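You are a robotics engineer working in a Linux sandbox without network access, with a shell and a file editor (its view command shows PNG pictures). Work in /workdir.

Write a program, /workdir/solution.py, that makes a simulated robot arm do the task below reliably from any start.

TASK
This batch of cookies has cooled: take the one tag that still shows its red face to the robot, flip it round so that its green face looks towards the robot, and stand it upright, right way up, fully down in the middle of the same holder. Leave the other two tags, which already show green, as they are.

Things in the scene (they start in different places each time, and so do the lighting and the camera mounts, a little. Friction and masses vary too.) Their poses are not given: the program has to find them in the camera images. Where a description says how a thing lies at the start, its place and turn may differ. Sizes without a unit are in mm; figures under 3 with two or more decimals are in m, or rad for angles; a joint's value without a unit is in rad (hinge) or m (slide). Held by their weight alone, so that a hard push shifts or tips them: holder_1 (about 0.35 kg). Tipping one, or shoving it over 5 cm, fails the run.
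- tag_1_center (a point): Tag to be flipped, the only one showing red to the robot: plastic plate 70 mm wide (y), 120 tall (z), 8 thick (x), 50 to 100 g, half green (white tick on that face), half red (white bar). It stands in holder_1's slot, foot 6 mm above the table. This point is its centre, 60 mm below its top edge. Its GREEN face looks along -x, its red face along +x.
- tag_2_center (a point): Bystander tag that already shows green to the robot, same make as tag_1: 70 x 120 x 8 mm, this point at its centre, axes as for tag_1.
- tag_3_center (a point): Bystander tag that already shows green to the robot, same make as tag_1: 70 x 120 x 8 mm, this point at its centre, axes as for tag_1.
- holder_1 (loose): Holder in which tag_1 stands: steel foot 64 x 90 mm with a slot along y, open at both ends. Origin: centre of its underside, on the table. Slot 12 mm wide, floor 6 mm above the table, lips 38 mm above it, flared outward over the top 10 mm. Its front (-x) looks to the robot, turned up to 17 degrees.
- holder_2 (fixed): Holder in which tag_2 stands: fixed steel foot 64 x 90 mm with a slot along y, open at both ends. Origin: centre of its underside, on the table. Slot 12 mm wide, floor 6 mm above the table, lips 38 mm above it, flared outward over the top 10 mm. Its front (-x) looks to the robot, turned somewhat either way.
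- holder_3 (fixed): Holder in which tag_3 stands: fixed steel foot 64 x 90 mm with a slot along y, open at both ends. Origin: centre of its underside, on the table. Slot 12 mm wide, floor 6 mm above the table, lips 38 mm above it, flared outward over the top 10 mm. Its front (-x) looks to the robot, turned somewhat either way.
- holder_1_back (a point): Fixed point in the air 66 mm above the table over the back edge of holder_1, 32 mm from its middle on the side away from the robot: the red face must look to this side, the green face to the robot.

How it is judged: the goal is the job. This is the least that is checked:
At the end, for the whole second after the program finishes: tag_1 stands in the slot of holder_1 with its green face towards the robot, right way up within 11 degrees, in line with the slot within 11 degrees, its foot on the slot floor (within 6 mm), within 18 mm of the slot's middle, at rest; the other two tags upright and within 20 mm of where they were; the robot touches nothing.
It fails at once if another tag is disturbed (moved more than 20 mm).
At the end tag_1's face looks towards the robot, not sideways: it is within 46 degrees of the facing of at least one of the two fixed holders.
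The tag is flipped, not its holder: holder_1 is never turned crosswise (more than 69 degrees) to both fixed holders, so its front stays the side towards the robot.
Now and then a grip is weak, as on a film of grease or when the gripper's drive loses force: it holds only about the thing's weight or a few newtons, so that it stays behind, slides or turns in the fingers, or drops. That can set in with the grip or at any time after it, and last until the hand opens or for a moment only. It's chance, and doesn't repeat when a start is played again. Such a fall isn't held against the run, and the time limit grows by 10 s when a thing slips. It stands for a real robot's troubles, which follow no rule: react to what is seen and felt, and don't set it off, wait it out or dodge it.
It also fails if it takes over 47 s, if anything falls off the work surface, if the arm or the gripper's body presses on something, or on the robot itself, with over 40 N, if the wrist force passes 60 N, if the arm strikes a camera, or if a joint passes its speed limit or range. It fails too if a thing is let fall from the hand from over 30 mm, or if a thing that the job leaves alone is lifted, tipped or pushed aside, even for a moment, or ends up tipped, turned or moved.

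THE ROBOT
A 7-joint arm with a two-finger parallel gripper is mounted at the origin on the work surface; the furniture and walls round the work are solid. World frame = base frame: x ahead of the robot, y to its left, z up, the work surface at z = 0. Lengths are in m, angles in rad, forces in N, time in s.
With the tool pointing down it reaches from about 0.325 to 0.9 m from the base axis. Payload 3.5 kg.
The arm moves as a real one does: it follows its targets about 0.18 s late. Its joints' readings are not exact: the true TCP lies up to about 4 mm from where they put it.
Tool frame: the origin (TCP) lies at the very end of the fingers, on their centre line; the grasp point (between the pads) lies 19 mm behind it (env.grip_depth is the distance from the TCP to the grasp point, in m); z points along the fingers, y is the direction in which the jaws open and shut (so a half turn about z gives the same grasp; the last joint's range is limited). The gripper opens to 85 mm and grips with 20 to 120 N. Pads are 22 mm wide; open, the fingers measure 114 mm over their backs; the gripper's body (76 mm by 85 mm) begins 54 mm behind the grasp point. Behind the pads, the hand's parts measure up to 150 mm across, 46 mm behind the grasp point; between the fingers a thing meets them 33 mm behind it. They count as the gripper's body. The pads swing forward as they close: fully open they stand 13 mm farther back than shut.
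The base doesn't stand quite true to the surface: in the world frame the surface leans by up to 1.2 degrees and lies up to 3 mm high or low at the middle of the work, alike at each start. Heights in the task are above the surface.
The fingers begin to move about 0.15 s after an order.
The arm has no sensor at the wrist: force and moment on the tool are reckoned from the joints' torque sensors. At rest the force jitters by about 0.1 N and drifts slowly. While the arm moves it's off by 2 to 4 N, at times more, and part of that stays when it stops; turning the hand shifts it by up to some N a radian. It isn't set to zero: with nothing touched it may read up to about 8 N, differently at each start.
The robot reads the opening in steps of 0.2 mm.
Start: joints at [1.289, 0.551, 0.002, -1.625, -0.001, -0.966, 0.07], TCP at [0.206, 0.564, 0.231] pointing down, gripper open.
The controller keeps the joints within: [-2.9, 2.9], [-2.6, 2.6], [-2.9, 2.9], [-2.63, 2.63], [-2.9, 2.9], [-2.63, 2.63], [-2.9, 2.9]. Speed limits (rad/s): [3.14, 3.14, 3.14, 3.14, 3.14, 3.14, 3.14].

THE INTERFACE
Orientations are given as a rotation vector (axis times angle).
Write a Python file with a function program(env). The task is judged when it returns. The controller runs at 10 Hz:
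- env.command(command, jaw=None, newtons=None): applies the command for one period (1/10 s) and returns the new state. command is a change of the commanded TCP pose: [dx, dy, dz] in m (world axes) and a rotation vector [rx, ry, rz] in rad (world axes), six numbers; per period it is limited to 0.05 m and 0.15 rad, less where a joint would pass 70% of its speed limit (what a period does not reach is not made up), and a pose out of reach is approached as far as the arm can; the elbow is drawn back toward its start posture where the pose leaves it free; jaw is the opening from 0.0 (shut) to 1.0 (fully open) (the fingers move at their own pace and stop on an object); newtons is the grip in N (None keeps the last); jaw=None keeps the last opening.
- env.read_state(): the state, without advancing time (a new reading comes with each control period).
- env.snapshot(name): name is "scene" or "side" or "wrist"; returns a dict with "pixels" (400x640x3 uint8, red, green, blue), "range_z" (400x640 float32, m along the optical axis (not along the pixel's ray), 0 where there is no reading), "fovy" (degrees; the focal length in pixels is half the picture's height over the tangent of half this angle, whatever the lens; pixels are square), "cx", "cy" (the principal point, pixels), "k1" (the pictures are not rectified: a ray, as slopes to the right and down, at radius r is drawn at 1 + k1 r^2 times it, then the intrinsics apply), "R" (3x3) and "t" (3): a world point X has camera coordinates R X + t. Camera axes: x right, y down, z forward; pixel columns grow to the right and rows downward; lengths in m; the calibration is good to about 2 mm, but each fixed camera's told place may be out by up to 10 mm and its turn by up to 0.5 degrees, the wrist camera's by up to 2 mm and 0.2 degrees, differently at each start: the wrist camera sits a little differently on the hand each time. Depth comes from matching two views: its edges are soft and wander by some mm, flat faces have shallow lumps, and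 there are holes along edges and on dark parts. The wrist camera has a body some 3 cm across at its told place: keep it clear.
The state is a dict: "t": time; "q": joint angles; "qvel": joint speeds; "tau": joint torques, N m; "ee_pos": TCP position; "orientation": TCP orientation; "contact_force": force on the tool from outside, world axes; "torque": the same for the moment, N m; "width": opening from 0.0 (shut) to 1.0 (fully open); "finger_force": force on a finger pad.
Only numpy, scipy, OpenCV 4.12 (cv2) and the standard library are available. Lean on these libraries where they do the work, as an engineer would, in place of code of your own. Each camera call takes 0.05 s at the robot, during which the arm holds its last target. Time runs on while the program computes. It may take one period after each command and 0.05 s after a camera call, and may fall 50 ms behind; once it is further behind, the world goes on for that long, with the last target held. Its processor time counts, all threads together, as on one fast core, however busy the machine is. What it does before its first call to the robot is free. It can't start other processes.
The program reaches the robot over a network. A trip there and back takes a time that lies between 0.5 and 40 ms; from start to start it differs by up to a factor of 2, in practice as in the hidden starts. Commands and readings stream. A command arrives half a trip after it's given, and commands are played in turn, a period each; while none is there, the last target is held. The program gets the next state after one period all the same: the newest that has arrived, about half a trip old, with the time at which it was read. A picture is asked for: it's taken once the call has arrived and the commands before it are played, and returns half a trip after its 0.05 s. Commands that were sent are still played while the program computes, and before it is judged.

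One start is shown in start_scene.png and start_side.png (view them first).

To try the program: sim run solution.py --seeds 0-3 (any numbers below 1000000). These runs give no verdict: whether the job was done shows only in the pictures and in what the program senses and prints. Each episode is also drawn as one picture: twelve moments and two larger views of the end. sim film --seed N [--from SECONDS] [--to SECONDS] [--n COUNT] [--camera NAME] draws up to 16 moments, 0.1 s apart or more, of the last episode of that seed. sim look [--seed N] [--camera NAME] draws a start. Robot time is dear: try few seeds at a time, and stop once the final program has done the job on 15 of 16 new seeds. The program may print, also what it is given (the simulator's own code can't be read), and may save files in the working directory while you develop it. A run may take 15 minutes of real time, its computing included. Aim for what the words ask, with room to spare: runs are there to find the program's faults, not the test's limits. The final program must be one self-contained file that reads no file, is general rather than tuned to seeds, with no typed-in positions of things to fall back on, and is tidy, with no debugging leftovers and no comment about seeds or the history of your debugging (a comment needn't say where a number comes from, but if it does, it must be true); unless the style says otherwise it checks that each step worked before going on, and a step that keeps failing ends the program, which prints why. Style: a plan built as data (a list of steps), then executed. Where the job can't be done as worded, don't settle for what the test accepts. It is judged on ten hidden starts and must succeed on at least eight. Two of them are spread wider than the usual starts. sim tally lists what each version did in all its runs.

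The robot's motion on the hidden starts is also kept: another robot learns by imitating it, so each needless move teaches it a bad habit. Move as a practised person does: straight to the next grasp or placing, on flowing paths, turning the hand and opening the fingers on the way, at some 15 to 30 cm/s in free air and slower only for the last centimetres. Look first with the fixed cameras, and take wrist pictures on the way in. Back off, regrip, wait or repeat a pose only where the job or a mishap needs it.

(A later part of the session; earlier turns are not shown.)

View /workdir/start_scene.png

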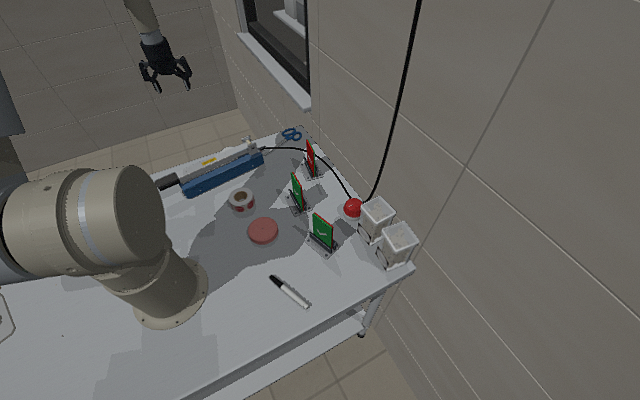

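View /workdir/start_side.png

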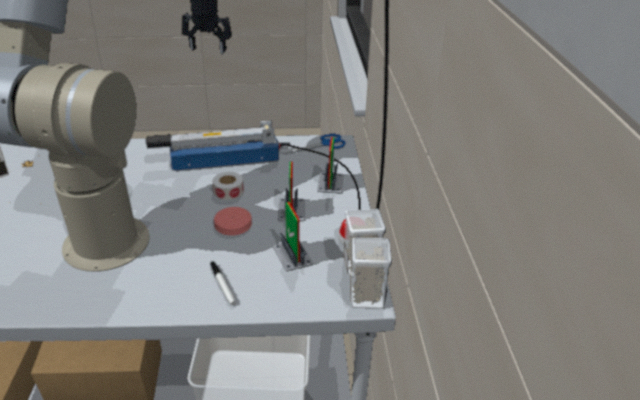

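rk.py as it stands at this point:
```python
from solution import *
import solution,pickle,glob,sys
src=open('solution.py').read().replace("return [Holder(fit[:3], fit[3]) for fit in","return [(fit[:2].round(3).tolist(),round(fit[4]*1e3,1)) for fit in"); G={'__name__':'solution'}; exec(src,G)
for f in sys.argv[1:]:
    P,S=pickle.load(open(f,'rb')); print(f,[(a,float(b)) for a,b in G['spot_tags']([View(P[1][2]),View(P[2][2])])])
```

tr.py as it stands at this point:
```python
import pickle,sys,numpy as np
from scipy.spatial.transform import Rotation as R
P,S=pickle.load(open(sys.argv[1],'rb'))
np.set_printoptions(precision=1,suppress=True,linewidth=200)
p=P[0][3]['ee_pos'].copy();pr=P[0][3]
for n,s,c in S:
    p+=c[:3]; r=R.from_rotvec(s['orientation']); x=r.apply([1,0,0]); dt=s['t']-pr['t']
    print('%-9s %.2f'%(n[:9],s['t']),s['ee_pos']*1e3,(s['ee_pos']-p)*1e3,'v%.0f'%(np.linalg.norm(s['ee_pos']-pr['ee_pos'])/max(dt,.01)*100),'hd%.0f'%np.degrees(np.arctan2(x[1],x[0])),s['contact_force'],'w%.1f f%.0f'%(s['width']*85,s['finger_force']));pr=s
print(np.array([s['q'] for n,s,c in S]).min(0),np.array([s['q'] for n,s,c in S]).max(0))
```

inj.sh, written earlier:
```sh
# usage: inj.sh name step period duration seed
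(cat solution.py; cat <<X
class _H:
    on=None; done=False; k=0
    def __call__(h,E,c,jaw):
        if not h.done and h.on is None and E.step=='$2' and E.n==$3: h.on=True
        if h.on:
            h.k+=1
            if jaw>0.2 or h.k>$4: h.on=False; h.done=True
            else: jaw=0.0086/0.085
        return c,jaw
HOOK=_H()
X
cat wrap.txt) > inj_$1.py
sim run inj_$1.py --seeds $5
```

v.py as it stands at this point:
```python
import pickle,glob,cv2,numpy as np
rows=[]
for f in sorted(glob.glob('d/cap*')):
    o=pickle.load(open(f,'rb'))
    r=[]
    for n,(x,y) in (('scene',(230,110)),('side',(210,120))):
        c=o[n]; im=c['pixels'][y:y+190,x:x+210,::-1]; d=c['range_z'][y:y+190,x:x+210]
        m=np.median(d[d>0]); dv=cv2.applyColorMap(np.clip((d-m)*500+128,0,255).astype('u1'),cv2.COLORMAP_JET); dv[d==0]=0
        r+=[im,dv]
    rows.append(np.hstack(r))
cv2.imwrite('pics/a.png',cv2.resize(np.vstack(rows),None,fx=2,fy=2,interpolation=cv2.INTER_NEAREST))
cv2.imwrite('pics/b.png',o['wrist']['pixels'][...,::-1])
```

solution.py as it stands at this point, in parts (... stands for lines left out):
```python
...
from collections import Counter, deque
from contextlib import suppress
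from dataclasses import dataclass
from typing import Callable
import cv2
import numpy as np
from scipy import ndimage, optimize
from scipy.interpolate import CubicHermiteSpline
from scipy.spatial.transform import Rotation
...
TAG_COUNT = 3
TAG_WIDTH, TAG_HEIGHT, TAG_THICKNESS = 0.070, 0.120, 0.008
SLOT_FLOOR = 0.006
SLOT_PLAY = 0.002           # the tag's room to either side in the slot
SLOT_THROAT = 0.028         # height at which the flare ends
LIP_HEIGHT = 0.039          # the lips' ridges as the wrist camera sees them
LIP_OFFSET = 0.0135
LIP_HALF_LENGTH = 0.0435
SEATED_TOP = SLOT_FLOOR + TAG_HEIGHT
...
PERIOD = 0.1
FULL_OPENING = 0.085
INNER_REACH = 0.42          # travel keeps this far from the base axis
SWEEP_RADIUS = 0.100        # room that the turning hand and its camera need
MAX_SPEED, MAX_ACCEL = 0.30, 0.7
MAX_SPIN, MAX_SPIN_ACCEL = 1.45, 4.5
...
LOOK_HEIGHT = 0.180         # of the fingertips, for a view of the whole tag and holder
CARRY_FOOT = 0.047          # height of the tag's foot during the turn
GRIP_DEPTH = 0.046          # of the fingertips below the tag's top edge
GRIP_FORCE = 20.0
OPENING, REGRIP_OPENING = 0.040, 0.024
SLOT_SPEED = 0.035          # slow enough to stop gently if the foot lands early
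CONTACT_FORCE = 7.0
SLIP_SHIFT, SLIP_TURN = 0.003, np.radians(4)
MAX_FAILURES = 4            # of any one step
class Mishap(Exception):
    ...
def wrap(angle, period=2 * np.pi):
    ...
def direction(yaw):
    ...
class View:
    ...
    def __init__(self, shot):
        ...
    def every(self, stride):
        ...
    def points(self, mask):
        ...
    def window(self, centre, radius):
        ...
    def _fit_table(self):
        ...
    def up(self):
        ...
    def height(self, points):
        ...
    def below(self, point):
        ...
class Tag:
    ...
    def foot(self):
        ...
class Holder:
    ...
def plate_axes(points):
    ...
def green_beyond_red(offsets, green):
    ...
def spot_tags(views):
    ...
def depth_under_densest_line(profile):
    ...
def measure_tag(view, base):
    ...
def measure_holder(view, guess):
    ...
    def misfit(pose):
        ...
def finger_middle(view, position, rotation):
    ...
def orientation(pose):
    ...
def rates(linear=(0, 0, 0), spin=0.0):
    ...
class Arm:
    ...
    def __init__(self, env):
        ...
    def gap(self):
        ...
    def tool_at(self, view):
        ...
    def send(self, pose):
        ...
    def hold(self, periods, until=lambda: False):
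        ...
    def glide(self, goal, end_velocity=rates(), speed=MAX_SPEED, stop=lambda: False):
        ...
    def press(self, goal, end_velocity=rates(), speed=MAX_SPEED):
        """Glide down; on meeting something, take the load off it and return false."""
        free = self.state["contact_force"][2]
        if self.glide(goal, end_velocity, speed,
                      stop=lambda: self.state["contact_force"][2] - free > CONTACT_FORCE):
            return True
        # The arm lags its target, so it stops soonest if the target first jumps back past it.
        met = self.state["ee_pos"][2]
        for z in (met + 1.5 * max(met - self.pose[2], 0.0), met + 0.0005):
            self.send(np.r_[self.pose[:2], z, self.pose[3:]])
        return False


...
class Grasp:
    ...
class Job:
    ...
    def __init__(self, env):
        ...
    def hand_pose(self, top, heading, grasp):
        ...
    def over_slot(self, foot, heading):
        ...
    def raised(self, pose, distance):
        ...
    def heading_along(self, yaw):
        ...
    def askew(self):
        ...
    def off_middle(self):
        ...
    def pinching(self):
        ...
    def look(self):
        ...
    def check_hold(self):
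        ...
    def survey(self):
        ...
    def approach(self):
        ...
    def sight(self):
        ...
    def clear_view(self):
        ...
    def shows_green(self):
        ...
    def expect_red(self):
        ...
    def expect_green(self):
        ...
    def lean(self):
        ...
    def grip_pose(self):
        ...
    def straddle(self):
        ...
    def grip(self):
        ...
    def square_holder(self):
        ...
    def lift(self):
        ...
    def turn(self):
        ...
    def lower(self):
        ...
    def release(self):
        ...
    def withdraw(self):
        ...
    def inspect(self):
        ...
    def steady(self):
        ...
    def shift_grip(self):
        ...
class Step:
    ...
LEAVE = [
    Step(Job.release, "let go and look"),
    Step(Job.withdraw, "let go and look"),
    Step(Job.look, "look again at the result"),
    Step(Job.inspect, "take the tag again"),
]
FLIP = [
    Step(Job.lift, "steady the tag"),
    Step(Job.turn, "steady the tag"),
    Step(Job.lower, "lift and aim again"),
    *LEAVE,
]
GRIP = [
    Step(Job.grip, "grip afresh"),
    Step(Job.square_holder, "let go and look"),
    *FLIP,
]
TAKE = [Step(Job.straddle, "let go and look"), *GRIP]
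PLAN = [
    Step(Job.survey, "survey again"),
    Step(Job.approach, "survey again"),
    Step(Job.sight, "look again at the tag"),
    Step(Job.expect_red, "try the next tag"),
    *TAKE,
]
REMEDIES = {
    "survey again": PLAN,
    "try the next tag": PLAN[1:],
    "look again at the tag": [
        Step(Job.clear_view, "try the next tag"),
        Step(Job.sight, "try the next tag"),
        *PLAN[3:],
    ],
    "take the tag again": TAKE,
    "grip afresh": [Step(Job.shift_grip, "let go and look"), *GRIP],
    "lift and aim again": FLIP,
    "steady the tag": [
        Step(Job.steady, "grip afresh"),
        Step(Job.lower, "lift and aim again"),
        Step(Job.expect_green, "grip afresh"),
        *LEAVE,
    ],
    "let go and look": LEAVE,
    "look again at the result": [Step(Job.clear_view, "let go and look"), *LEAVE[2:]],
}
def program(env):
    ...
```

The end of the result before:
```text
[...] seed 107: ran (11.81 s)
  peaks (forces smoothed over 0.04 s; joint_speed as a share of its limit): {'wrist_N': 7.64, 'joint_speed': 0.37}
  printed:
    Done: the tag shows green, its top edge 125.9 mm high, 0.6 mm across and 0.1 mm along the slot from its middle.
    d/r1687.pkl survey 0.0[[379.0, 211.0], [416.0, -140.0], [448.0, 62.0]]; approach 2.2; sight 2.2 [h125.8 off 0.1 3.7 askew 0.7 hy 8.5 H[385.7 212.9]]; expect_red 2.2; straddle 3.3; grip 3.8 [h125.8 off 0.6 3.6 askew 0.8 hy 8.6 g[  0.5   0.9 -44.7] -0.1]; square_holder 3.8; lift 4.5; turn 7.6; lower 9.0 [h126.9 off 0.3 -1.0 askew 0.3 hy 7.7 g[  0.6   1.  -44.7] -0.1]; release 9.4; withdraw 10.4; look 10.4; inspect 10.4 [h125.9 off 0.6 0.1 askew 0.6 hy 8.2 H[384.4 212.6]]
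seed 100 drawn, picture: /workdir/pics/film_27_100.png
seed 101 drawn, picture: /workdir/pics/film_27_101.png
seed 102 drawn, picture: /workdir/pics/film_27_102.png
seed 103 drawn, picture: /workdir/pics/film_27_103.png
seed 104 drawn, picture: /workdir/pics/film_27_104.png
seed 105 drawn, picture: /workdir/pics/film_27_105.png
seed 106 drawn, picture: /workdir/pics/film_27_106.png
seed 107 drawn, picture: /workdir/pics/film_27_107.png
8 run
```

```bash
cd /workdir; python3 - <<'E'
s=open('solution.py').read()
a='''            self.send(np.r_[self.pose[:2], z, self.pose[3:]])
'''
assert s.count(a)==1
s=s.replace(a,a+'        self.hold(3)\n')
open('solution.py','w').write(s)
E
python3 rk.py d/r16*; sim film --seed 101 --from 4.5 --to 9.5 --n 8 --camera side; sim film --seed 103 --from 2.5 --to 9.5 --n 8 --camera side; ls -t pics | head -2
```

```text
d/r1628.pkl [([0.55, 0.11], 6.3), ([0.4, 0.127], -12.3), ([0.464, -0.168], -15.8)]
d/r1630.pkl [([0.514, 0.195], 6.1), ([0.412, -0.183], -6.8), ([0.428, -0.058], -8.0)]
d/r1633.pkl [([0.41, 0.115], 9.4), ([0.518, 0.114], -7.8), ([0.433, -0.052], -7.8)]
d/r1634.pkl [([0.463, 0.006], 6.8), ([0.461, -0.121], -7.4), ([0.481, 0.279], -8.3)]
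d/r1662.pkl [([0.453, -0.142], 6.7), ([0.429, -0.018], -7.6), ([0.428, 0.145], -8.8)]
d/r1665.pkl [([0.456, -0.09], 6.7), ([0.374, -0.199], -6.0), ([0.467, 0.179], -14.9)]
d/r1668.pkl [([0.531, 0.249], 5.1), ([0.466, 0.032], -2.1), ([0.45, -0.139], -9.7)]
d/r1687.pkl [([0.379, 0.211], 6.3), ([0.416, -0.14], -8.5), ([0.448, 0.062], -9.4)]
picture: /workdir/pics/part_0_101.png
picture: /workdir/pics/part_1_103.png
part_1_103.png
part_0_101.png
```

View /workdir/pics/part_0_101.png

View /workdir/pics/part_1_103.png

```bash
cd /workdir; python3 tr.py d/r1628.pkl | grep turn | cut -c1-45 | awk 'NR%3==0'; sed -n '/the steps$/,$p' solution.py
```

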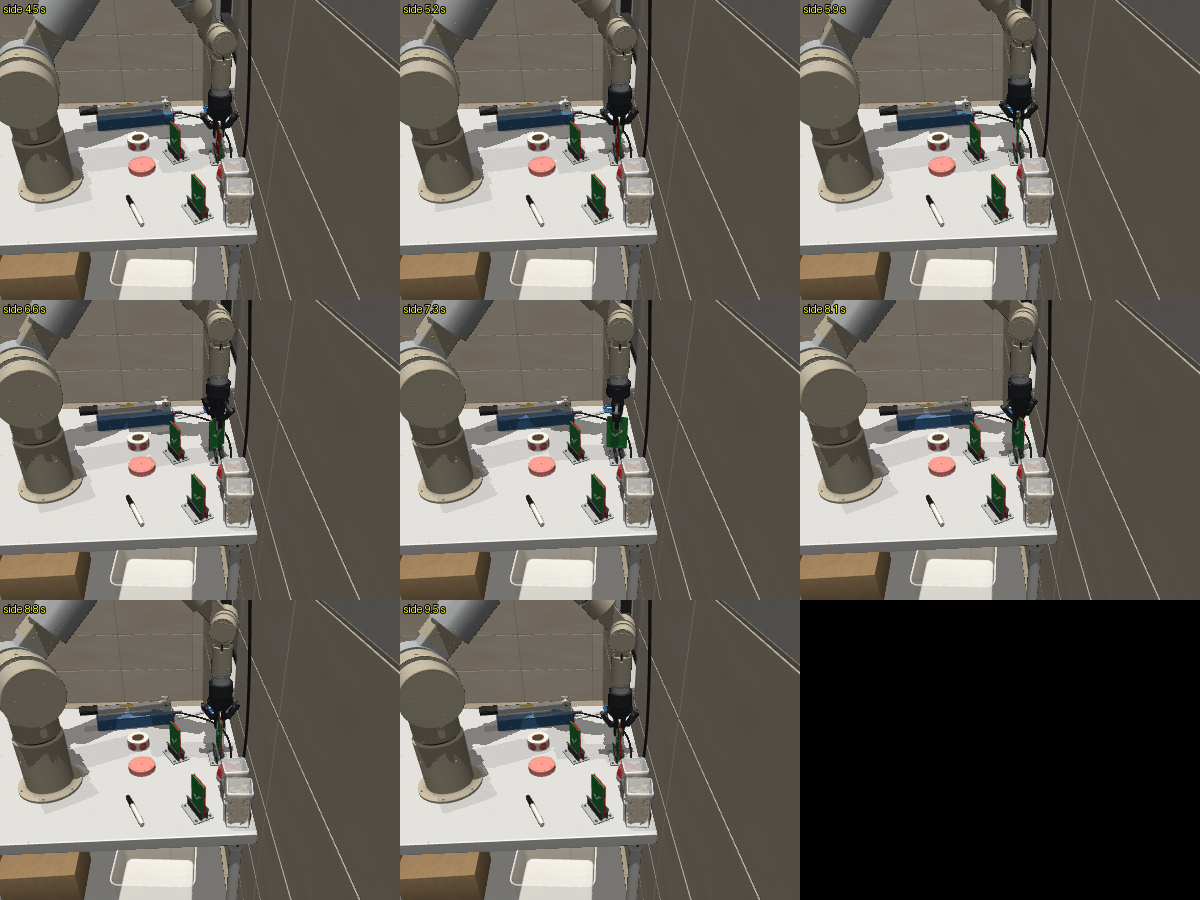

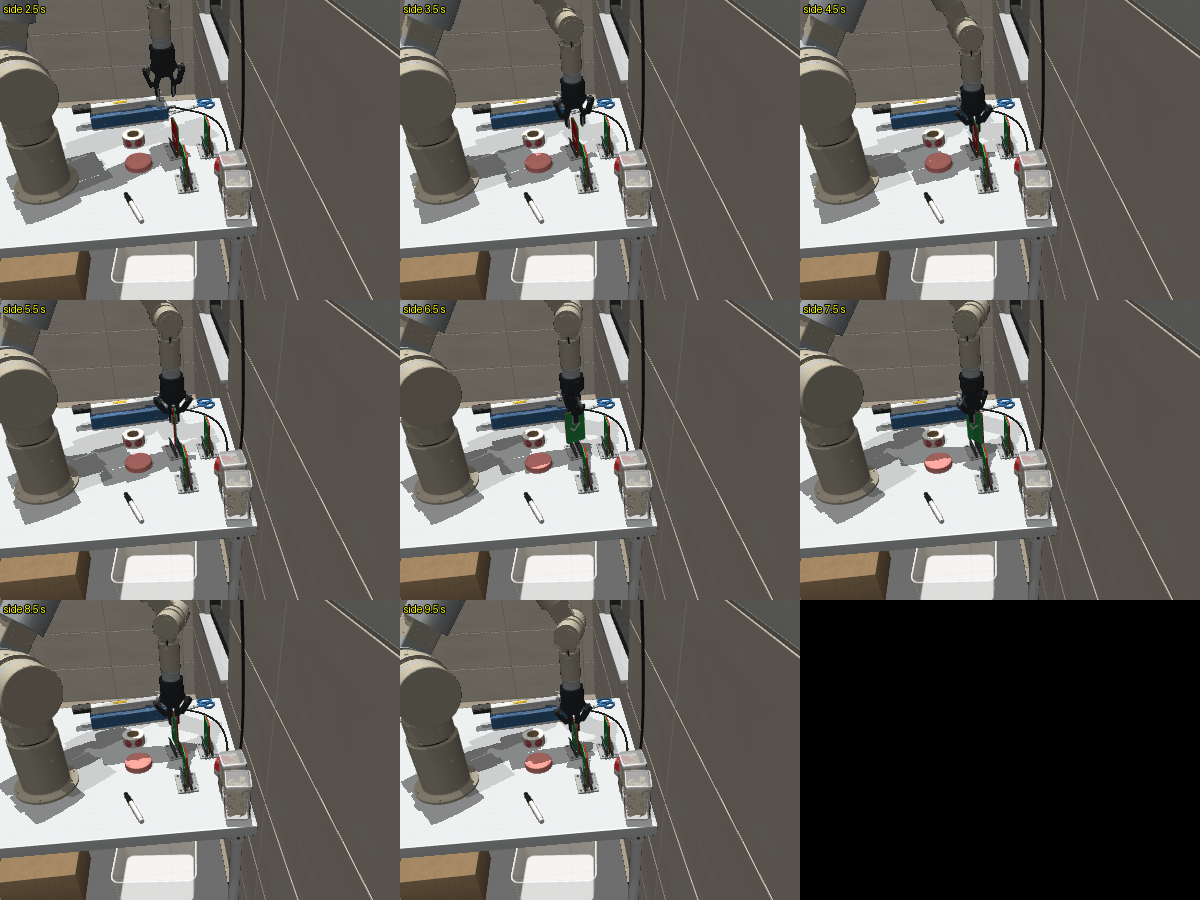

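```text
turn      5.69 [554.7 111.6 116.3] [ 3.2  1.3
turn      5.99 [551.6 108.6 120.4] [3.7 1.7 0
turn      6.38 [548.6 106.3 120.1] [1.2 0.  0
turn      6.67 [548.5 106.1 120. ] [1.1 0.  0
turn      6.97 [548.5 106.2 119.8] [1.  0.3 0
turn      7.36 [548.5 106.2 119.5] [ 0.9  0.4
turn      7.66 [549.1 106.2 120.3] [-0.3 -0. 
turn      7.96 [551.2 107.2 121.6] [-0.9 -0.1
turn      8.26 [553.9 108.3 122.4] [-0.5  0.1
# ---------------------------------------------------------------- the steps

@dataclass
class Grasp:
    """How the tag sits in the tool frame."""
    top: np.ndarray
    pitch: float = 0.0      # of the top edge, about the axis of the jaws
    red_side: float = 0.0   # sign of the tool's y axis towards the red face


class Job:
    """What is known of the scene, and the steps that the plan is made of."""

    def __init__(self, env):
        self.env = env
        self.arm = Arm(env)
        self.up = np.array([0.0, 0.0, 1.0])
        self.candidates = []        # holders of the tags not yet seen from close by
        self.surroundings = None    # points at the height of the turning hand
        self.start_yaw = None       # of the holder
        self.jaw_middle = 0.0
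        self.tag = self.holder = self.grasp = None

    def hand_pose(self, top, heading, grasp):
        """The pose that has the tag upright with the middle of its top edge at 'top'."""
        tilt = np.cross([0, 0, 1], self.up)
        if abs(grasp.pitch) > np.radians(2):
            tilt = tilt + grasp.pitch * direction(heading - np.pi / 2)
        pose = np.r_[top, tilt[:2], heading]
        pose[:3] -= orientation(pose).apply(grasp.top)
        return pose

    def over_slot(self, foot, heading):
        """The pose that has the held tag over the slot's middle, its foot at this height."""
        return self.hand_pose(self.holder.base + (foot + TAG_HEIGHT) * self.up, heading, self.grasp)

    def raised(self, pose, distance):
        return pose + np.r_[distance * self.up, 0, 0, 0]

    def heading_along(self, yaw):
        """The heading, nearest the present one, that has the jaws across a plate of this yaw."""
        return self.arm.pose[5] + wrap(yaw + np.pi / 2 - self.arm.pose[5], np.pi)

    def askew(self):
        """The angle between the tag and the slot."""
        return abs(wrap(self.tag.yaw - self.holder.yaw, np.pi))

    def off_middle(self):
        """The tag's top edge from the slot's middle: across the slot and along it."""
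        offset = self.tag.top - self.tag.height * self.up - self.holder.base
        return offset @ direction(self.holder.yaw), offset @ direction(self.holder.yaw + np.pi / 2)

    def pinching(self):
        return abs(self.arm.gap - TAG_THICKNESS) < 0.003

    def look(self):
        """Measure the tag and the holder in a wrist picture; return the tag in the tool frame."""
        view = View(self.env.snapshot("wrist"))
        self.tag = measure_tag(view, self.holder.base)
        with suppress(Mishap):      # with its lips hidden, the holder is where it was last seen
            self.holder = measure_holder(view, self.holder)
        position, rotation = self.arm.tool_at(view)
        top, edge, red = rotation.inv().apply(
            [self.tag.top - position, self.tag.edge, direction(self.tag.yaw)])
        return Grasp(top, np.arctan(edge[2] / edge[0]), np.sign(red[1]))

    def check_hold(self):
        if not self.pinching():
            raise Mishap("the tag has left the fingers")
        seen = self.look()
        shift = np.linalg.norm(seen.top - self.grasp.top)
        turn = abs(seen.pitch - self.grasp.pitch)
        if shift > SLIP_SHIFT or turn > SLIP_TURN:
            raise Mishap(f"the tag slipped by {shift * 1000:.0f} mm and {np.degrees(turn):.0f} degrees")

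    def survey(self):
        views = [View(self.env.snapshot(name)) for name in ("scene", "side")]
        self.candidates = spot_tags(views)
        if not self.candidates:
            raise Mishap("the fixed cameras show no tag")
        self.up = views[0].up
        points = np.vstack([view.sample for view in views])
        self.surroundings = points[(points[:, 2] > 0.17) & (points[:, 2] < 0.35)]

    def approach(self):
        """Arc over to the likeliest tag, arriving on the way down to it."""
        if not self.candidates:
            raise Mishap("no tag shows red to the robot")
        self.holder = self.candidates.pop(0)
        arm = self.arm
        goal = self.hand_pose(self.holder.base + LOOK_HEIGHT * self.up, self.holder.yaw + np.pi / 2,
                              Grasp(np.zeros(3)))
        via, travel = (arm.pose + goal) / 2, goal - arm.pose
        via[:2] *= max(1.0, INNER_REACH / np.linalg.norm(via[:2]))
        via[2] = goal[2] + 0.045
        arm.opening = OPENING
        arm.glide(via, travel * min(0.8, 0.28 / np.linalg.norm(travel[:3])))
        arm.glide(goal, rates(-0.10 * self.up))

    def sight(self):
        """Measure the tag, its holder and the table from close by."""
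        view = View(self.env.snapshot("wrist"))
        self.tag = measure_tag(view, self.holder.base)
        self.up = view.up
        self.holder = measure_holder(view, Holder(view.below(self.tag.top), wrap(self.tag.yaw, np.pi)))
        self.start_yaw = self.holder.yaw
        self.jaw_middle = finger_middle(view, *self.arm.tool_at(view))

    def clear_view(self):
        """Draw back a little and spread the fingers out of the picture."""
        self.arm.opening = FULL_OPENING
        self.arm.glide(self.raised(self.arm.pose, 0.02))
        self.arm.hold(2)

    def shows_green(self):
        return np.cos(self.tag.yaw - self.holder.yaw) > 0

    def expect_red(self):
        if self.shows_green():
            raise Mishap("this tag already shows green")

    def expect_green(self):
        if not self.shows_green():
            raise Mishap("the tag still shows red")

    def lean(self):
        """How far the top of a tag in the slot leans out beyond the slot's play."""
        across = self.off_middle()[0] if self.tag.foot < SLOT_THROAT else 0.0
        return across - np.clip(across, -SLOT_PLAY, SLOT_PLAY)

    def grip_pose(self):
        """The jaws shut over the slot, which straightens a leaning tag."""
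        return self.hand_pose(self.tag.top - self.lean() * direction(self.holder.yaw),
                              self.heading_along(self.tag.yaw),
                              Grasp(np.array([0, self.jaw_middle, -GRIP_DEPTH])))

    def straddle(self):
        """Bring the open fingers down on either side of the tag."""
        self.arm.opening = min(OPENING + 2 * abs(self.lean()), FULL_OPENING)
        goal = self.grip_pose()
        self.arm.glide(self.raised(goal, GRIP_DEPTH + 0.006), rates(-0.11 * self.up))
        if not self.arm.press(goal, speed=0.12):
            raise Mishap("the fingers met something on the way down")

    def grip(self):
        arm = self.arm
        arm.opening = 0.0
        if not arm.hold(10, until=lambda: self.pinching() and arm.state["finger_force"] > GRIP_FORCE / 2):
            raise Mishap(f"no firm grip: the jaws stand {arm.gap * 1000:.0f} mm apart "
                         f"with {arm.state['finger_force']:.0f} N")
        self.grasp = self.look()

    def square_holder(self):
        """If a slipping tag has dragged the holder round, turn it back with the tag as a key."""
        dragged = self.holder.yaw - self.start_yaw
        if abs(dragged) > np.radians(12) and self.tag.foot < SLOT_THROAT:
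            self.arm.glide(self.raised(self.arm.pose, 0.002) - np.r_[0, 0, 0, 0, 0, dragged])
            self.arm.hold(1)
            self.holder.yaw = self.start_yaw
            self.check_hold()

    def lift(self):
        """Raise the tag's foot over the lips; the last millimetres run on into the turn."""
        rise = CARRY_FOOT - 0.005 - self.tag.foot
        self.arm.glide(self.raised(self.arm.pose, max(rise, 0.003)), rates(0.03 * self.up), speed=0.12)
        self.check_hold()

    def turn(self):
        """Turn the green face to the robot, checking the hold on the way."""
        arm = self.arm
        heading = self.holder.yaw + self.grasp.red_side * np.pi / 2
        start, remaining = arm.pose[5], heading - arm.pose[5]
        sense = np.sign(remaining)
        axis = self.over_slot(CARRY_FOOT, start)
        room = np.sort(np.linalg.norm(self.surroundings[:, :2] - axis[:2], axis=1))[3]
        for turned in np.radians([35, 110]):
            if abs(remaining) - turned < np.radians(30):
                break
            waypoint = np.r_[axis[:5], start + sense * turned]
            # The camera swings round the far side, so give way to whatever stands there.
            waypoint[:3] -= max(SWEEP_RADIUS - room, 0.0) * direction(self.holder.yaw)
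            arm.glide(waypoint, rates(spin=sense * 1.3))
            self.check_hold()
        heading = self.holder.yaw + self.grasp.red_side * np.pi / 2
        arm.glide(self.over_slot(CARRY_FOOT, heading), rates(-0.02 * self.up))

    def lower(self):
        """Line the tag up with the slot as both are seen now, and stand it on the slot's floor."""
        arm = self.arm
        if not self.pinching():
            raise Mishap("the tag has left the fingers")
        self.grasp = self.look()
        heading = self.heading_along(self.holder.yaw)
        miss = abs(self.off_middle()[0]) + abs(heading - arm.pose[5]) * TAG_WIDTH / 2
        if miss > 0.005 and self.tag.foot > SLOT_THROAT:
            arm.glide(self.over_slot(self.tag.height - TAG_HEIGHT, heading))
        free = True
        if self.tag.foot > LIP_HEIGHT:
            free = arm.press(self.over_slot(SLOT_THROAT + 0.002, heading), rates(-SLOT_SPEED * self.up))
        if free:
            arm.press(self.over_slot(SLOT_FLOOR, heading), speed=SLOT_SPEED)
        arm.hold(1)
        self.grasp = self.look()
        if self.tag.foot > SLOT_FLOOR + 0.004:
            raise Mishap(f"the tag stopped {(self.tag.foot - SLOT_FLOOR) * 1000:.0f} mm above the slot's floor")

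    def release(self):
        arm = self.arm
        arm.opening = OPENING
        if not arm.hold(10, until=lambda: arm.gap > TAG_THICKNESS + 0.005):
            raise Mishap("the fingers do not open")

    def withdraw(self):
        height = (self.arm.pose[:3] - self.holder.base) @ self.up
        self.arm.glide(self.raised(self.arm.pose, max(LOOK_HEIGHT, self.tag.height + 0.03) - height))

    def inspect(self):
        across, along = self.off_middle()
        faults = {
            "is not down in the slot": abs(self.tag.height - SEATED_TOP) > 0.004,
            "is not in line with the slot": self.askew() > np.radians(6),
            "still shows red": not self.shows_green(),
            "leans": abs(across) > 0.012,
            "is off the slot's middle": abs(along) > 0.008,
            "stands in a holder that has turned": abs(self.holder.yaw - self.start_yaw) > np.radians(15),
        }
        if any(faults.values()):
            raise Mishap("the tag " + " and ".join(fault for fault, found in faults.items() if found))

    def steady(self):
        """After a slip, stop and see whether the tag can go down into the slot from here."""
        self.arm.hold(2)
        self.grasp = self.look()
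        if self.askew() > np.radians(28):
            raise Mishap("the tag lies across the lips")

    def shift_grip(self):
        """With the tag resting in the slot or on the lips, slide the loosened fingers down it."""
        arm = self.arm
        if not self.pinching():
            raise Mishap("the tag has left the fingers")
        if self.tag.foot > LIP_HEIGHT + 0.002:
            arm.press(self.raised(arm.pose, LIP_HEIGHT + 0.001 - self.tag.foot), speed=0.03)
        arm.opening = REGRIP_OPENING
        arm.hold(10, until=lambda: arm.gap > REGRIP_OPENING - 0.003)
        self.look()
        if not arm.press(self.grip_pose(), speed=0.08):
            raise Mishap("the fingers met something on the way down")


# ---------------------------------------------------------------- the plan

@dataclass(frozen=True)
class Step:
    action: Callable
    remedy: str             # the plan in REMEDIES that takes over if the action fails


LEAVE = [
    Step(Job.release, "let go and look"),
    Step(Job.withdraw, "let go and look"),
    Step(Job.look, "look again at the result"),
    Step(Job.inspect, "take the tag again"),
]
FLIP = [
    Step(Job.lift, "steady the tag"),
    Step(Job.turn, "steady the tag"),
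    Step(Job.lower, "lift and aim again"),
    *LEAVE,
]
GRIP = [
    Step(Job.grip, "grip afresh"),
    Step(Job.square_holder, "let go and look"),
    *FLIP,
]
TAKE = [Step(Job.straddle, "let go and look"), *GRIP]
PLAN = [
    Step(Job.survey, "survey again"),
    Step(Job.approach, "survey again"),
    Step(Job.sight, "look again at the tag"),
    Step(Job.expect_red, "try the next tag"),
    *TAKE,
]
REMEDIES = {
    "survey again": PLAN,
    "try the next tag": PLAN[1:],
    "look again at the tag": [
        Step(Job.clear_view, "try the next tag"),
        Step(Job.sight, "try the next tag"),
        *PLAN[3:],
    ],
    "take the tag again": TAKE,
    "grip afresh": [Step(Job.shift_grip, "let go and look"), *GRIP],
    "lift and aim again": FLIP,
    "steady the tag": [
        Step(Job.steady, "grip afresh"),
        Step(Job.lower, "lift and aim again"),
        Step(Job.expect_green, "grip afresh"),
        *LEAVE,
    ],
    "let go and look": LEAVE,
    "look again at the result": [Step(Job.clear_view, "let go and look"), *LEAVE[2:]],
}


def program(env):
    job = Job(env)
    steps, failures = deque(PLAN), Counter()
    while steps:
        step = steps.popleft()
        name = step.action.__name__
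        try:
            step.action(job)
        except Mishap as mishap:
            failures[name] += 1
            if failures[name] >= MAX_FAILURES:
                print(f"Giving up: '{name}' keeps failing: {mishap}.")
                return
            print(f"'{name}' failed at {job.arm.state['t']:.1f} s: {mishap}. Remedy: {step.remedy}.")
            steps = deque(REMEDIES[step.remedy])
    across, along = job.off_middle()
    print(f"Done: the tag shows green, its top edge {job.tag.height * 1000:.1f} mm high, "
          f"{across * 1000:.1f} mm across and {along * 1000:.1f} mm along the slot from its middle.")
```

```bash
cd /workdir; python3 - <<'E'
s=open('solution.py').read()
def rep(a,b,n=1):
    global s
    assert s.count(a)==n,a
    s=s.replace(a,b)
chk='''        if not self.pinching():
            raise Mishap("the tag has left the fingers")
'''
rep('        arm = self.arm\n'+chk,'        arm = self.arm\n',2)
rep('    def check_hold(self):\n'+chk,'    def expect_pinch(self):\n'+chk+'\n    def check_hold(self):\n        self.expect_pinch()\n')
rep('''    Step(Job.turn, "steady the tag"),
''','''    Step(Job.turn, "steady the tag"),
    Step(Job.expect_pinch, "let go and look"),
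''')
rep('''    "grip afresh": [Step(Job.shift_grip, "let go and look"), *GRIP],
    "lift and aim again": FLIP,
    "steady the tag": [
''','''    "grip afresh": [
        Step(Job.expect_pinch, "let go and look"),
        Step(Job.shift_grip, "let go and look"),
        *GRIP,
    ],
    "lift and aim again": [Step(Job.expect_pinch, "let go and look"), *FLIP],
    "steady the tag": [
        Step(Job.expect_pinch, "let go and look"),
''')
rep('''        Step(Job.steady, "grip afresh"),
''','''        Step(Job.steady, "grip afresh"),
''')
open('solution.py','w').write(s)
E
(cat solution.py; cat <<'X'
GRIP_DEPTH=0.026
class _H:
    done=False
    def __call__(h,E,c,jaw):
        if not h.done and E.step=='lift':
            if E.n<5: jaw=0.0086/0.085
            if E.n==5: jaw=0.0086/0.085; h.done=True; globals()['GRIP_DEPTH']=0.046
        return c,jaw
HOOK=_H()
X
cat wrap.txt) > inj_h.py; sim run inj_h.py --seeds 11; bash inj.sh c lower 3 2 12
```

```text
seed 11: ran (17.02 s)
  peaks (forces smoothed over 0.04 s; joint_speed as a share of its limit): {'wrist_N': 7.98, 'joint_speed': 0.37}
  printed:
    'lift' failed at 5.4 s: the tag slipped by 26 mm and 0 degrees. Remedy: steady the tag.
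    'expect_green' failed at 6.2 s: the tag still shows red. Remedy: grip afresh.
    'expect_pinch' failed at 6.2 s: the tag has left the fingers. Remedy: let go and look.
    'inspect' failed at 7.2 s: the tag still shows red. Remedy: take the tag again.
    Done: the tag shows green, its top edge 126.1 mm high, -1.1 mm across and -1.0 mm along the slot from its middle.
    d/r1845.pkl survey 0.0[[420.0, -68.0], [467.0, 269.0], [451.0, 123.0]]; approach 3.3; sight 3.3 [h126.0 off 0.4 -2.5 askew 0.6 hy -15.9 H[427.2 -65.4]]; expect_red 3.3; straddle 4.2; grip 4.7 [h126.0 off 1.7 -3.0 askew 0.6 hy -15.8 g[  0.8   1.  -24.7] -0.0]; square_holder 4.7; lift 5.4; expect_pinch 5.4; steady 5.7 [h125.9 off 1.7 -2.7 askew 0.2 hy -15.8 g[ 0.6  1.8 10.6] -0.0]; lower 6.2 [h126.0 off 1.8 -2.5 askew 0.1 hy -15.8 g[-0.2  3.5 10.8] -0.0]; expect_green 6.2; expect_pinch 6.2; release 6.5; withdraw 7.2; look 7.2; inspect 7.2 [h126.0 off 2.0 -2.2 askew 0.6 hy -16.0 H[427.2 -65.2]]; straddle 8.5; grip 9.0 [h126.0 off 1.8 -3.1 askew 0.5 hy -15.1 g[  0.3   0.9 -44.8] -0.2]; square_holder 9.0; lift 9.7; turn 12.9; expect_pinch 12.9; lower 14.2 [h126.9 off -0.2 -0.1 askew 0.1 hy -15.2 g[  0.2   1.  -44.8] -0.1]; release 14.6; withdraw 15.6; look 15.6; inspect 15.6 [h126.1 off -1.1 -1.0 askew 0.2 hy -15.1 H[426.6 -59.9]]
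seed 11 drawn, picture: /workdir/pics/film_28_11.png
1 run
seed 12: ran (12.1 s)
  peaks (forces smoothed over 0.04 s; joint_speed as a share of its limit): {'wrist_N': 38.45, 'joint_speed': 0.39}
  printed:
    Done: the tag shows green, its top edge 125.9 mm high, -0.3 mm across and 4.0 mm along the slot from its middle.
    d/r1868.pkl survey 0.0[[518.0, 159.0], [429.0, 51.0], [432.0, -71.0]]; approach 2.6; sight 2.6 [h125.8 off -0.9 0.9 askew 0.4 hy -10.7 H[523.6 158.7]]; expect_red 2.6; straddle 3.7; grip 4.2 [h125.9 off 0.7 0.3 askew 0.0 hy -11.1 g[  0.2   0.3 -44.6] 0.0]; square_holder 4.2; lift 4.9; turn 8.0; expect_pinch 8.0; lower 9.4 [h127.5 off -1.2 5.6 askew 0.3 hy -11.7 g[ -6.    0.3 -26.5] -0.5]; release 9.8; withdraw 10.7; look 10.7; inspect 10.7 [h125.9 off -0.3 4.0 askew 0.6 hy -11.5 H[523.6 159.8]]
seed 12 drawn, picture: /workdir/pics/film_29_12.png
1 run
```

```bash
cd /workdir; python3 - <<'E'
s=open('solution.py').read()
a='        Step(Job.expect_pinch, "let go and look"),\n'; b='        Step(Job.steady, "grip afresh"),\n'
assert s.count(a+b)==1
open('solution.py','w').write(s.replace(a+b,b+a))
E
sim run solution.py --seeds 200-207 | grep -v drawn
```

```bash
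cd /workdir; sim run solution.py --seeds 208-215 | grep -v drawn; python3 - <<'E'
import cv2,glob,numpy as np
ims=[]
for s in range(200,216):
    im=cv2.imread(glob.glob(f'pics/film_*_{s}.png')[0])[675:]
    im=np.hstack([im[60:400,180:420],im[130:400,770:1010][np.linspace(0,269,340).astype(int)]]); cv2.putText(im,str(s),(5,25),0,.8,(255,0,0),2); ims.append(im)
cv2.imwrite('pics/a.png',np.vstack([np.hstack(ims[i:i+4]) for i in range(0,16,4)]))
E
```

View /workdir/pics/a.png

```text
seed 200: ran (13.46 s)
  peaks (forces smoothed over 0.04 s; joint_speed as a share of its limit): {'wrist_N': 6.7, 'joint_speed': 0.38}
  printed:
    Done: the tag shows green, its top edge 126.0 mm high, 0.3 mm across and -1.3 mm along the slot from its middle.
seed 201: ran (12.63 s)
  peaks (forces smoothed over 0.04 s; joint_speed as a share of its limit): {'wrist_N': 7.29, 'joint_speed': 0.37}
  printed:
    Done: the tag shows green, its top edge 126.4 mm high, 1.2 mm across and -1.0 mm along the slot from its middle.
seed 202: ran (12.32 s)
  peaks (forces smoothed over 0.04 s; joint_speed as a share of its limit): {'wrist_N': 6.67, 'joint_speed': 0.37}
  printed:
    Done: the tag shows green, its top edge 126.1 mm high, -0.1 mm across and -0.8 mm along the slot from its middle.
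seed 203: ran (12.34 s)
  peaks (forces smoothed over 0.04 s; joint_speed as a share of its limit): {'wrist_N': 6.75, 'joint_speed': 0.37}
  printed:
    Done: the tag shows green, its top edge 126.2 mm high, 1.1 mm across and -0.5 mm along the slot from its middle.
seed 204: ran (12.8 s)
  peaks (forces smoothed over 0.04 s; joint_speed as a share of its limit): {'wrist_N': 7.28, 'joint_speed': 0.37}
  printed:
    Done: the tag shows green, its top edge 126.3 mm high, 0.1 mm across and -1.1 mm along the slot from its middle.
seed 205: ran (11.89 s)
  peaks (forces smoothed over 0.04 s; joint_speed as a share of its limit): {'wrist_N': 7.38, 'joint_speed': 0.37}
  printed:
    Done: the tag shows green, its top edge 126.2 mm high, 0.7 mm across and -0.3 mm along the slot from its middle.
seed 206: ran (12.55 s)
  peaks (forces smoothed over 0.04 s; joint_speed as a share of its limit): {'wrist_N': 7.46, 'joint_speed': 0.38}
  printed:
    Done: the tag shows green, its top edge 125.9 mm high, -0.3 mm across and -1.3 mm along the slot from its middle.
seed 207: ran (15.02 s)
  peaks (forces smoothed over 0.04 s; joint_speed as a share of its limit): {'wrist_N': 3.49, 'joint_speed': 0.39}
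  printed:
    'lift' failed at 4.7 s: the tag slipped by 26 mm and 0 degrees. Remedy: steady the tag.
    'expect_green' failed at 5.5 s: the tag still shows red. Remedy: grip afresh.
    Done: the tag shows green, its top edge 126.1 mm high, 0.8 mm across and 0.3 mm along the slot from its middle.
8 run
```

```text
seed 208: ran (12.43 s)
  peaks (forces smoothed over 0.04 s; joint_speed as a share of its limit): {'wrist_N': 5.17, 'joint_speed': 0.39}
  printed:
    Done: the tag shows green, its top edge 126.1 mm high, 0.7 mm across and -0.4 mm along the slot from its middle.
seed 209: ran (11.98 s)
  peaks (forces smoothed over 0.04 s; joint_speed as a share of its limit): {'wrist_N': 5.58, 'joint_speed': 0.39}
  printed:
    Done: the tag shows green, its top edge 126.0 mm high, 0.2 mm across and -0.2 mm along the slot from its middle.
seed 210: ran (13.22 s)
  peaks (forces smoothed over 0.04 s; joint_speed as a share of its limit): {'wrist_N': 7.12, 'joint_speed': 0.39}
  printed:
    Done: the tag shows green, its top edge 125.9 mm high, -0.4 mm across and -0.7 mm along the slot from its middle.
seed 211: ran (13.54 s)
  peaks (forces smoothed over 0.04 s; joint_speed as a share of its limit): {'wrist_N': 6.35, 'joint_speed': 0.39}
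  printed:
    Done: the tag shows green, its top edge 126.0 mm high, -0.5 mm across and -0.3 mm along the slot from its middle.
seed 212: ran (12.56 s)
  peaks (forces smoothed over 0.04 s; joint_speed as a share of its limit): {'wrist_N': 5.66, 'joint_speed': 0.38}
  printed:
    Done: the tag shows green, its top edge 125.8 mm high, 0.2 mm across and -1.4 mm along the slot from its middle.
seed 213: ran (12.14 s)
  peaks (forces smoothed over 0.04 s; joint_speed as a share of its limit): {'wrist_N': 6.95, 'joint_speed': 0.37}
  printed:
    Done: the tag shows green, its top edge 126.1 mm high, -0.1 mm across and -0.4 mm along the slot from its middle.
seed 214: ran (15.07 s)
  peaks (forces smoothed over 0.04 s; joint_speed as a share of its limit): {'wrist_N': 2.95, 'joint_speed': 0.39}
  printed:
    'lift' failed at 4.7 s: the tag slipped by 26 mm and 0 degrees. Remedy: steady the tag.
    'expect_green' failed at 5.5 s: the tag still shows red. Remedy: grip afresh.
    Done: the tag shows green, its top edge 125.7 mm high, 0.1 mm across and -1.3 mm along the slot from its middle.
seed 215: ran (13.52 s)
  peaks (forces smoothed over 0.04 s; joint_speed as a share of its limit): {'wrist_N': 6.92, 'joint_speed': 0.39}
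  printed:
    Done: the tag shows green, its top edge 126.0 mm high, 0.4 mm across and -0.6 mm along the slot from its middle.
8 run
```

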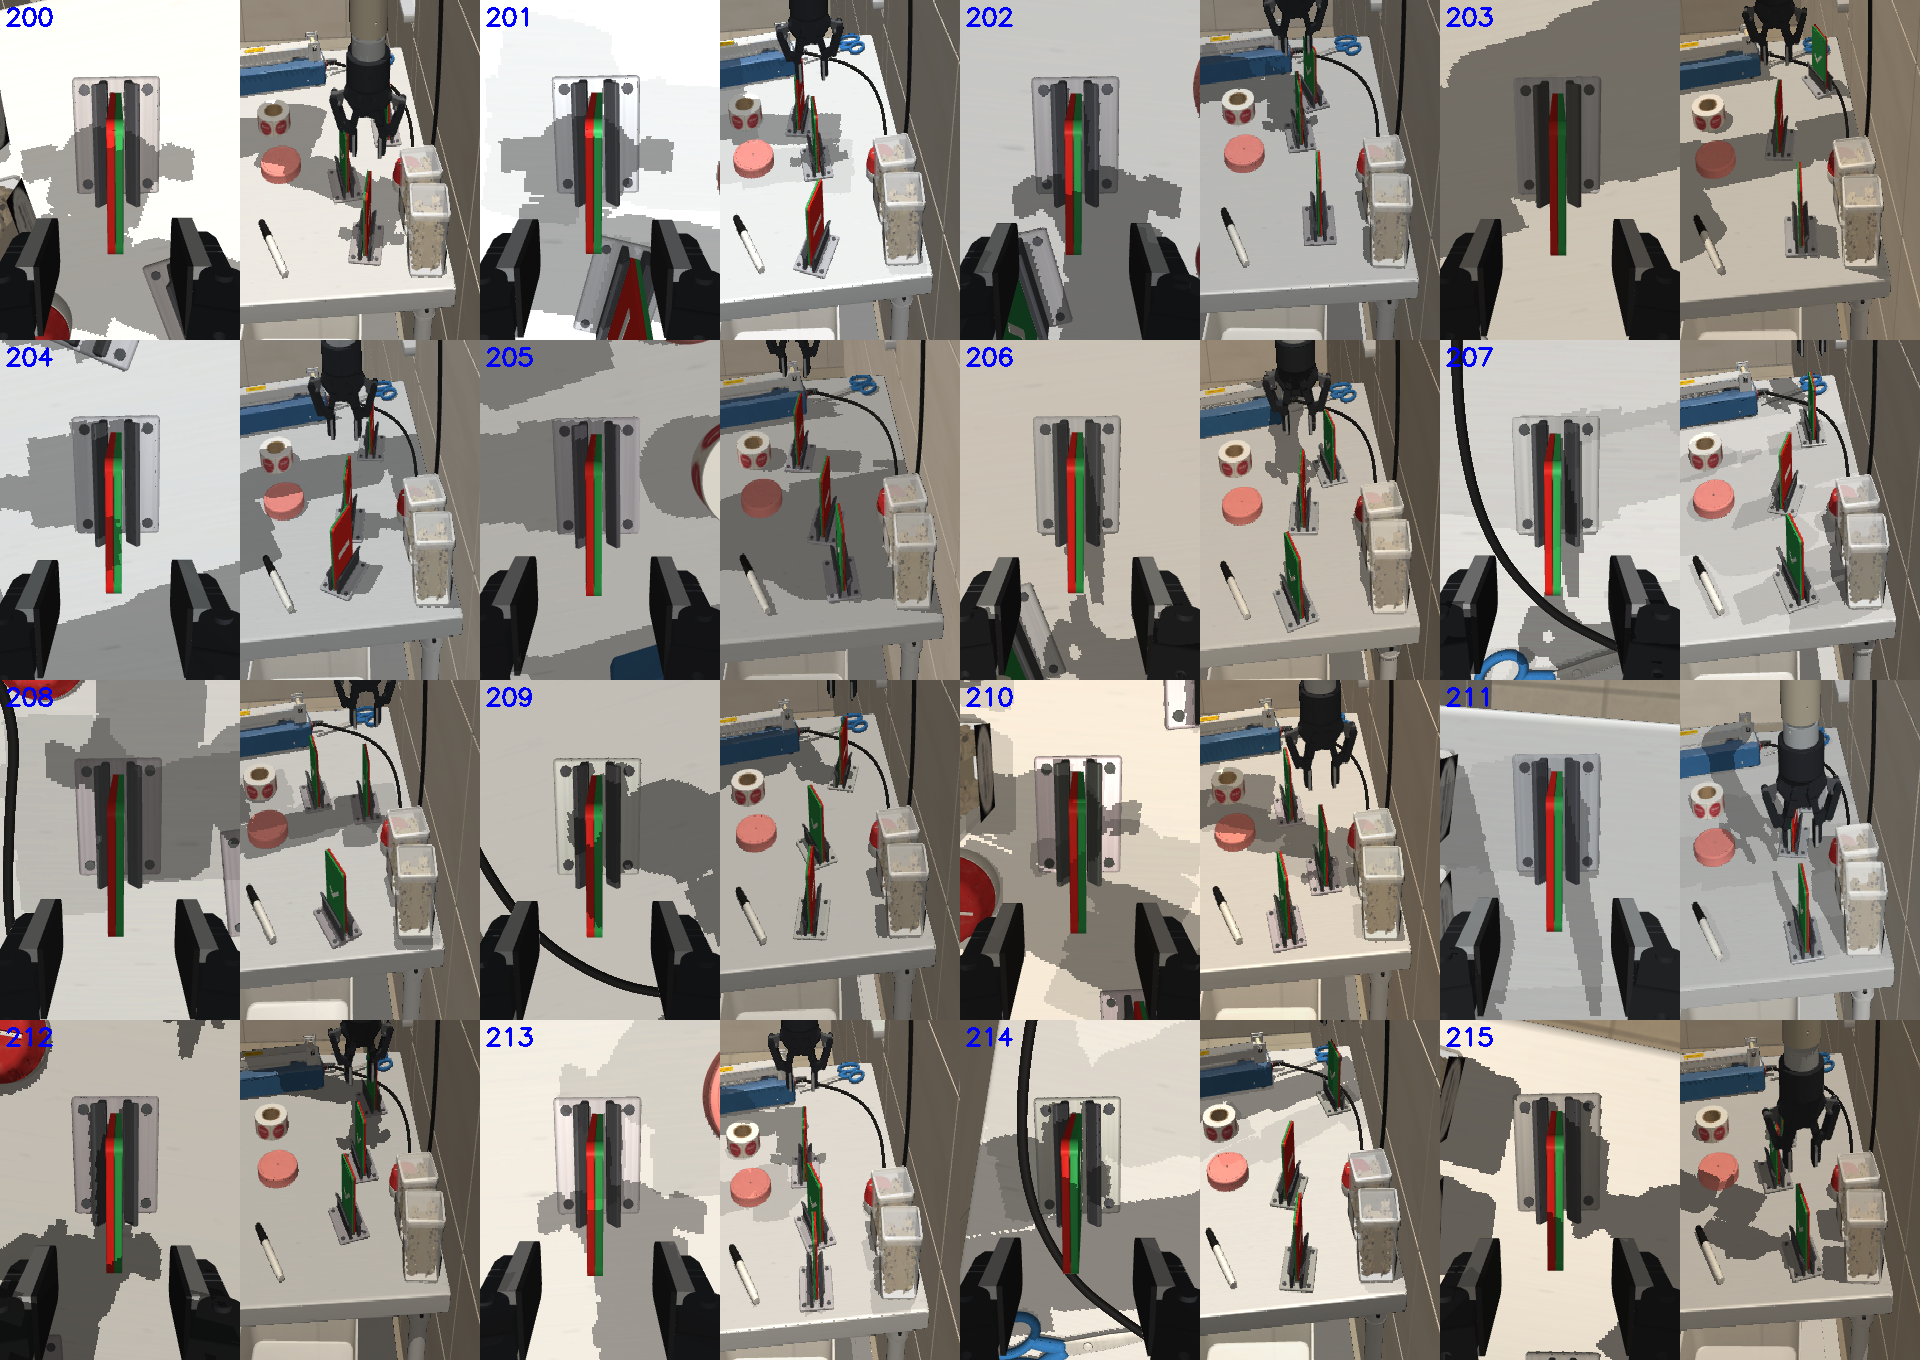

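```bash
cd /workdir; rm -rf inj* dev.py wrap.txt ex.py cap.py g.py p1.py p2.py v*.py t1.py tr.py rk.py d __pycache__; sim tally | tail -25; ls; grep -n -i -E "seed|pickle|open\(" solution.py
```

```text
versions 1-4: 11 runs
version 5, inj_b.py: 1 runs, on seeds 11; peak wrist force 10 N, highest fall 0 mm, largest shift of a thing to be left alone 0 mm
version 6, inj_c.py: 1 runs, on seeds 12; peak wrist force 52 N, highest fall 5 mm, largest shift of a thing to be left alone 0 mm
version 7, inj_c.py: 1 runs, on seeds 12; peak wrist force 6 N, highest fall 19 mm, largest shift of a thing to be left alone 0 mm
version 8, inj_d.py: 1 runs, on seeds 10; peak wrist force 6 N, highest fall 2 mm, largest shift of a thing to be left alone 0 mm
version 9, inj_e.py: 1 runs, on seeds 11; peak wrist force 7 N, highest fall 0 mm, largest shift of a thing to be left alone 0 mm
version 10, inj_f.py: 1 runs, on seeds 12; peak wrist force 6 N, highest fall 6 mm, largest shift of a thing to be left alone 0 mm
version 11, inj_c.py: 1 runs, on seeds 12; peak wrist force 38 N, highest fall 19 mm, largest shift of a thing to be left alone 0 mm
version 12, inj_g.py: 1 runs, on seeds 13; peak wrist force 5 N, highest fall 0 mm, largest shift of a thing to be left alone 0 mm
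version 13, dev.py: 8 runs, on seeds 100-107; peak wrist force 8 N, highest fall 0 mm, largest shift of a thing to be left alone 0 mm
version 14, inj_h.py: 1 runs, on seeds 11; peak wrist force 8 N, highest fall 0 mm, largest shift of a thing to be left alone 0 mm
version 15, inj_c.py: 1 runs, on seeds 12; peak wrist force 38 N, highest fall 19 mm, largest shift of a thing to be left alone 0 mm
version 16, solution.py as it stands: 16 runs, on seeds 200-215; peak wrist force 8 N, highest fall 0 mm, largest shift of a thing to be left alone 0 mm
pics
solution.py
start_scene.png
start_side.png
```

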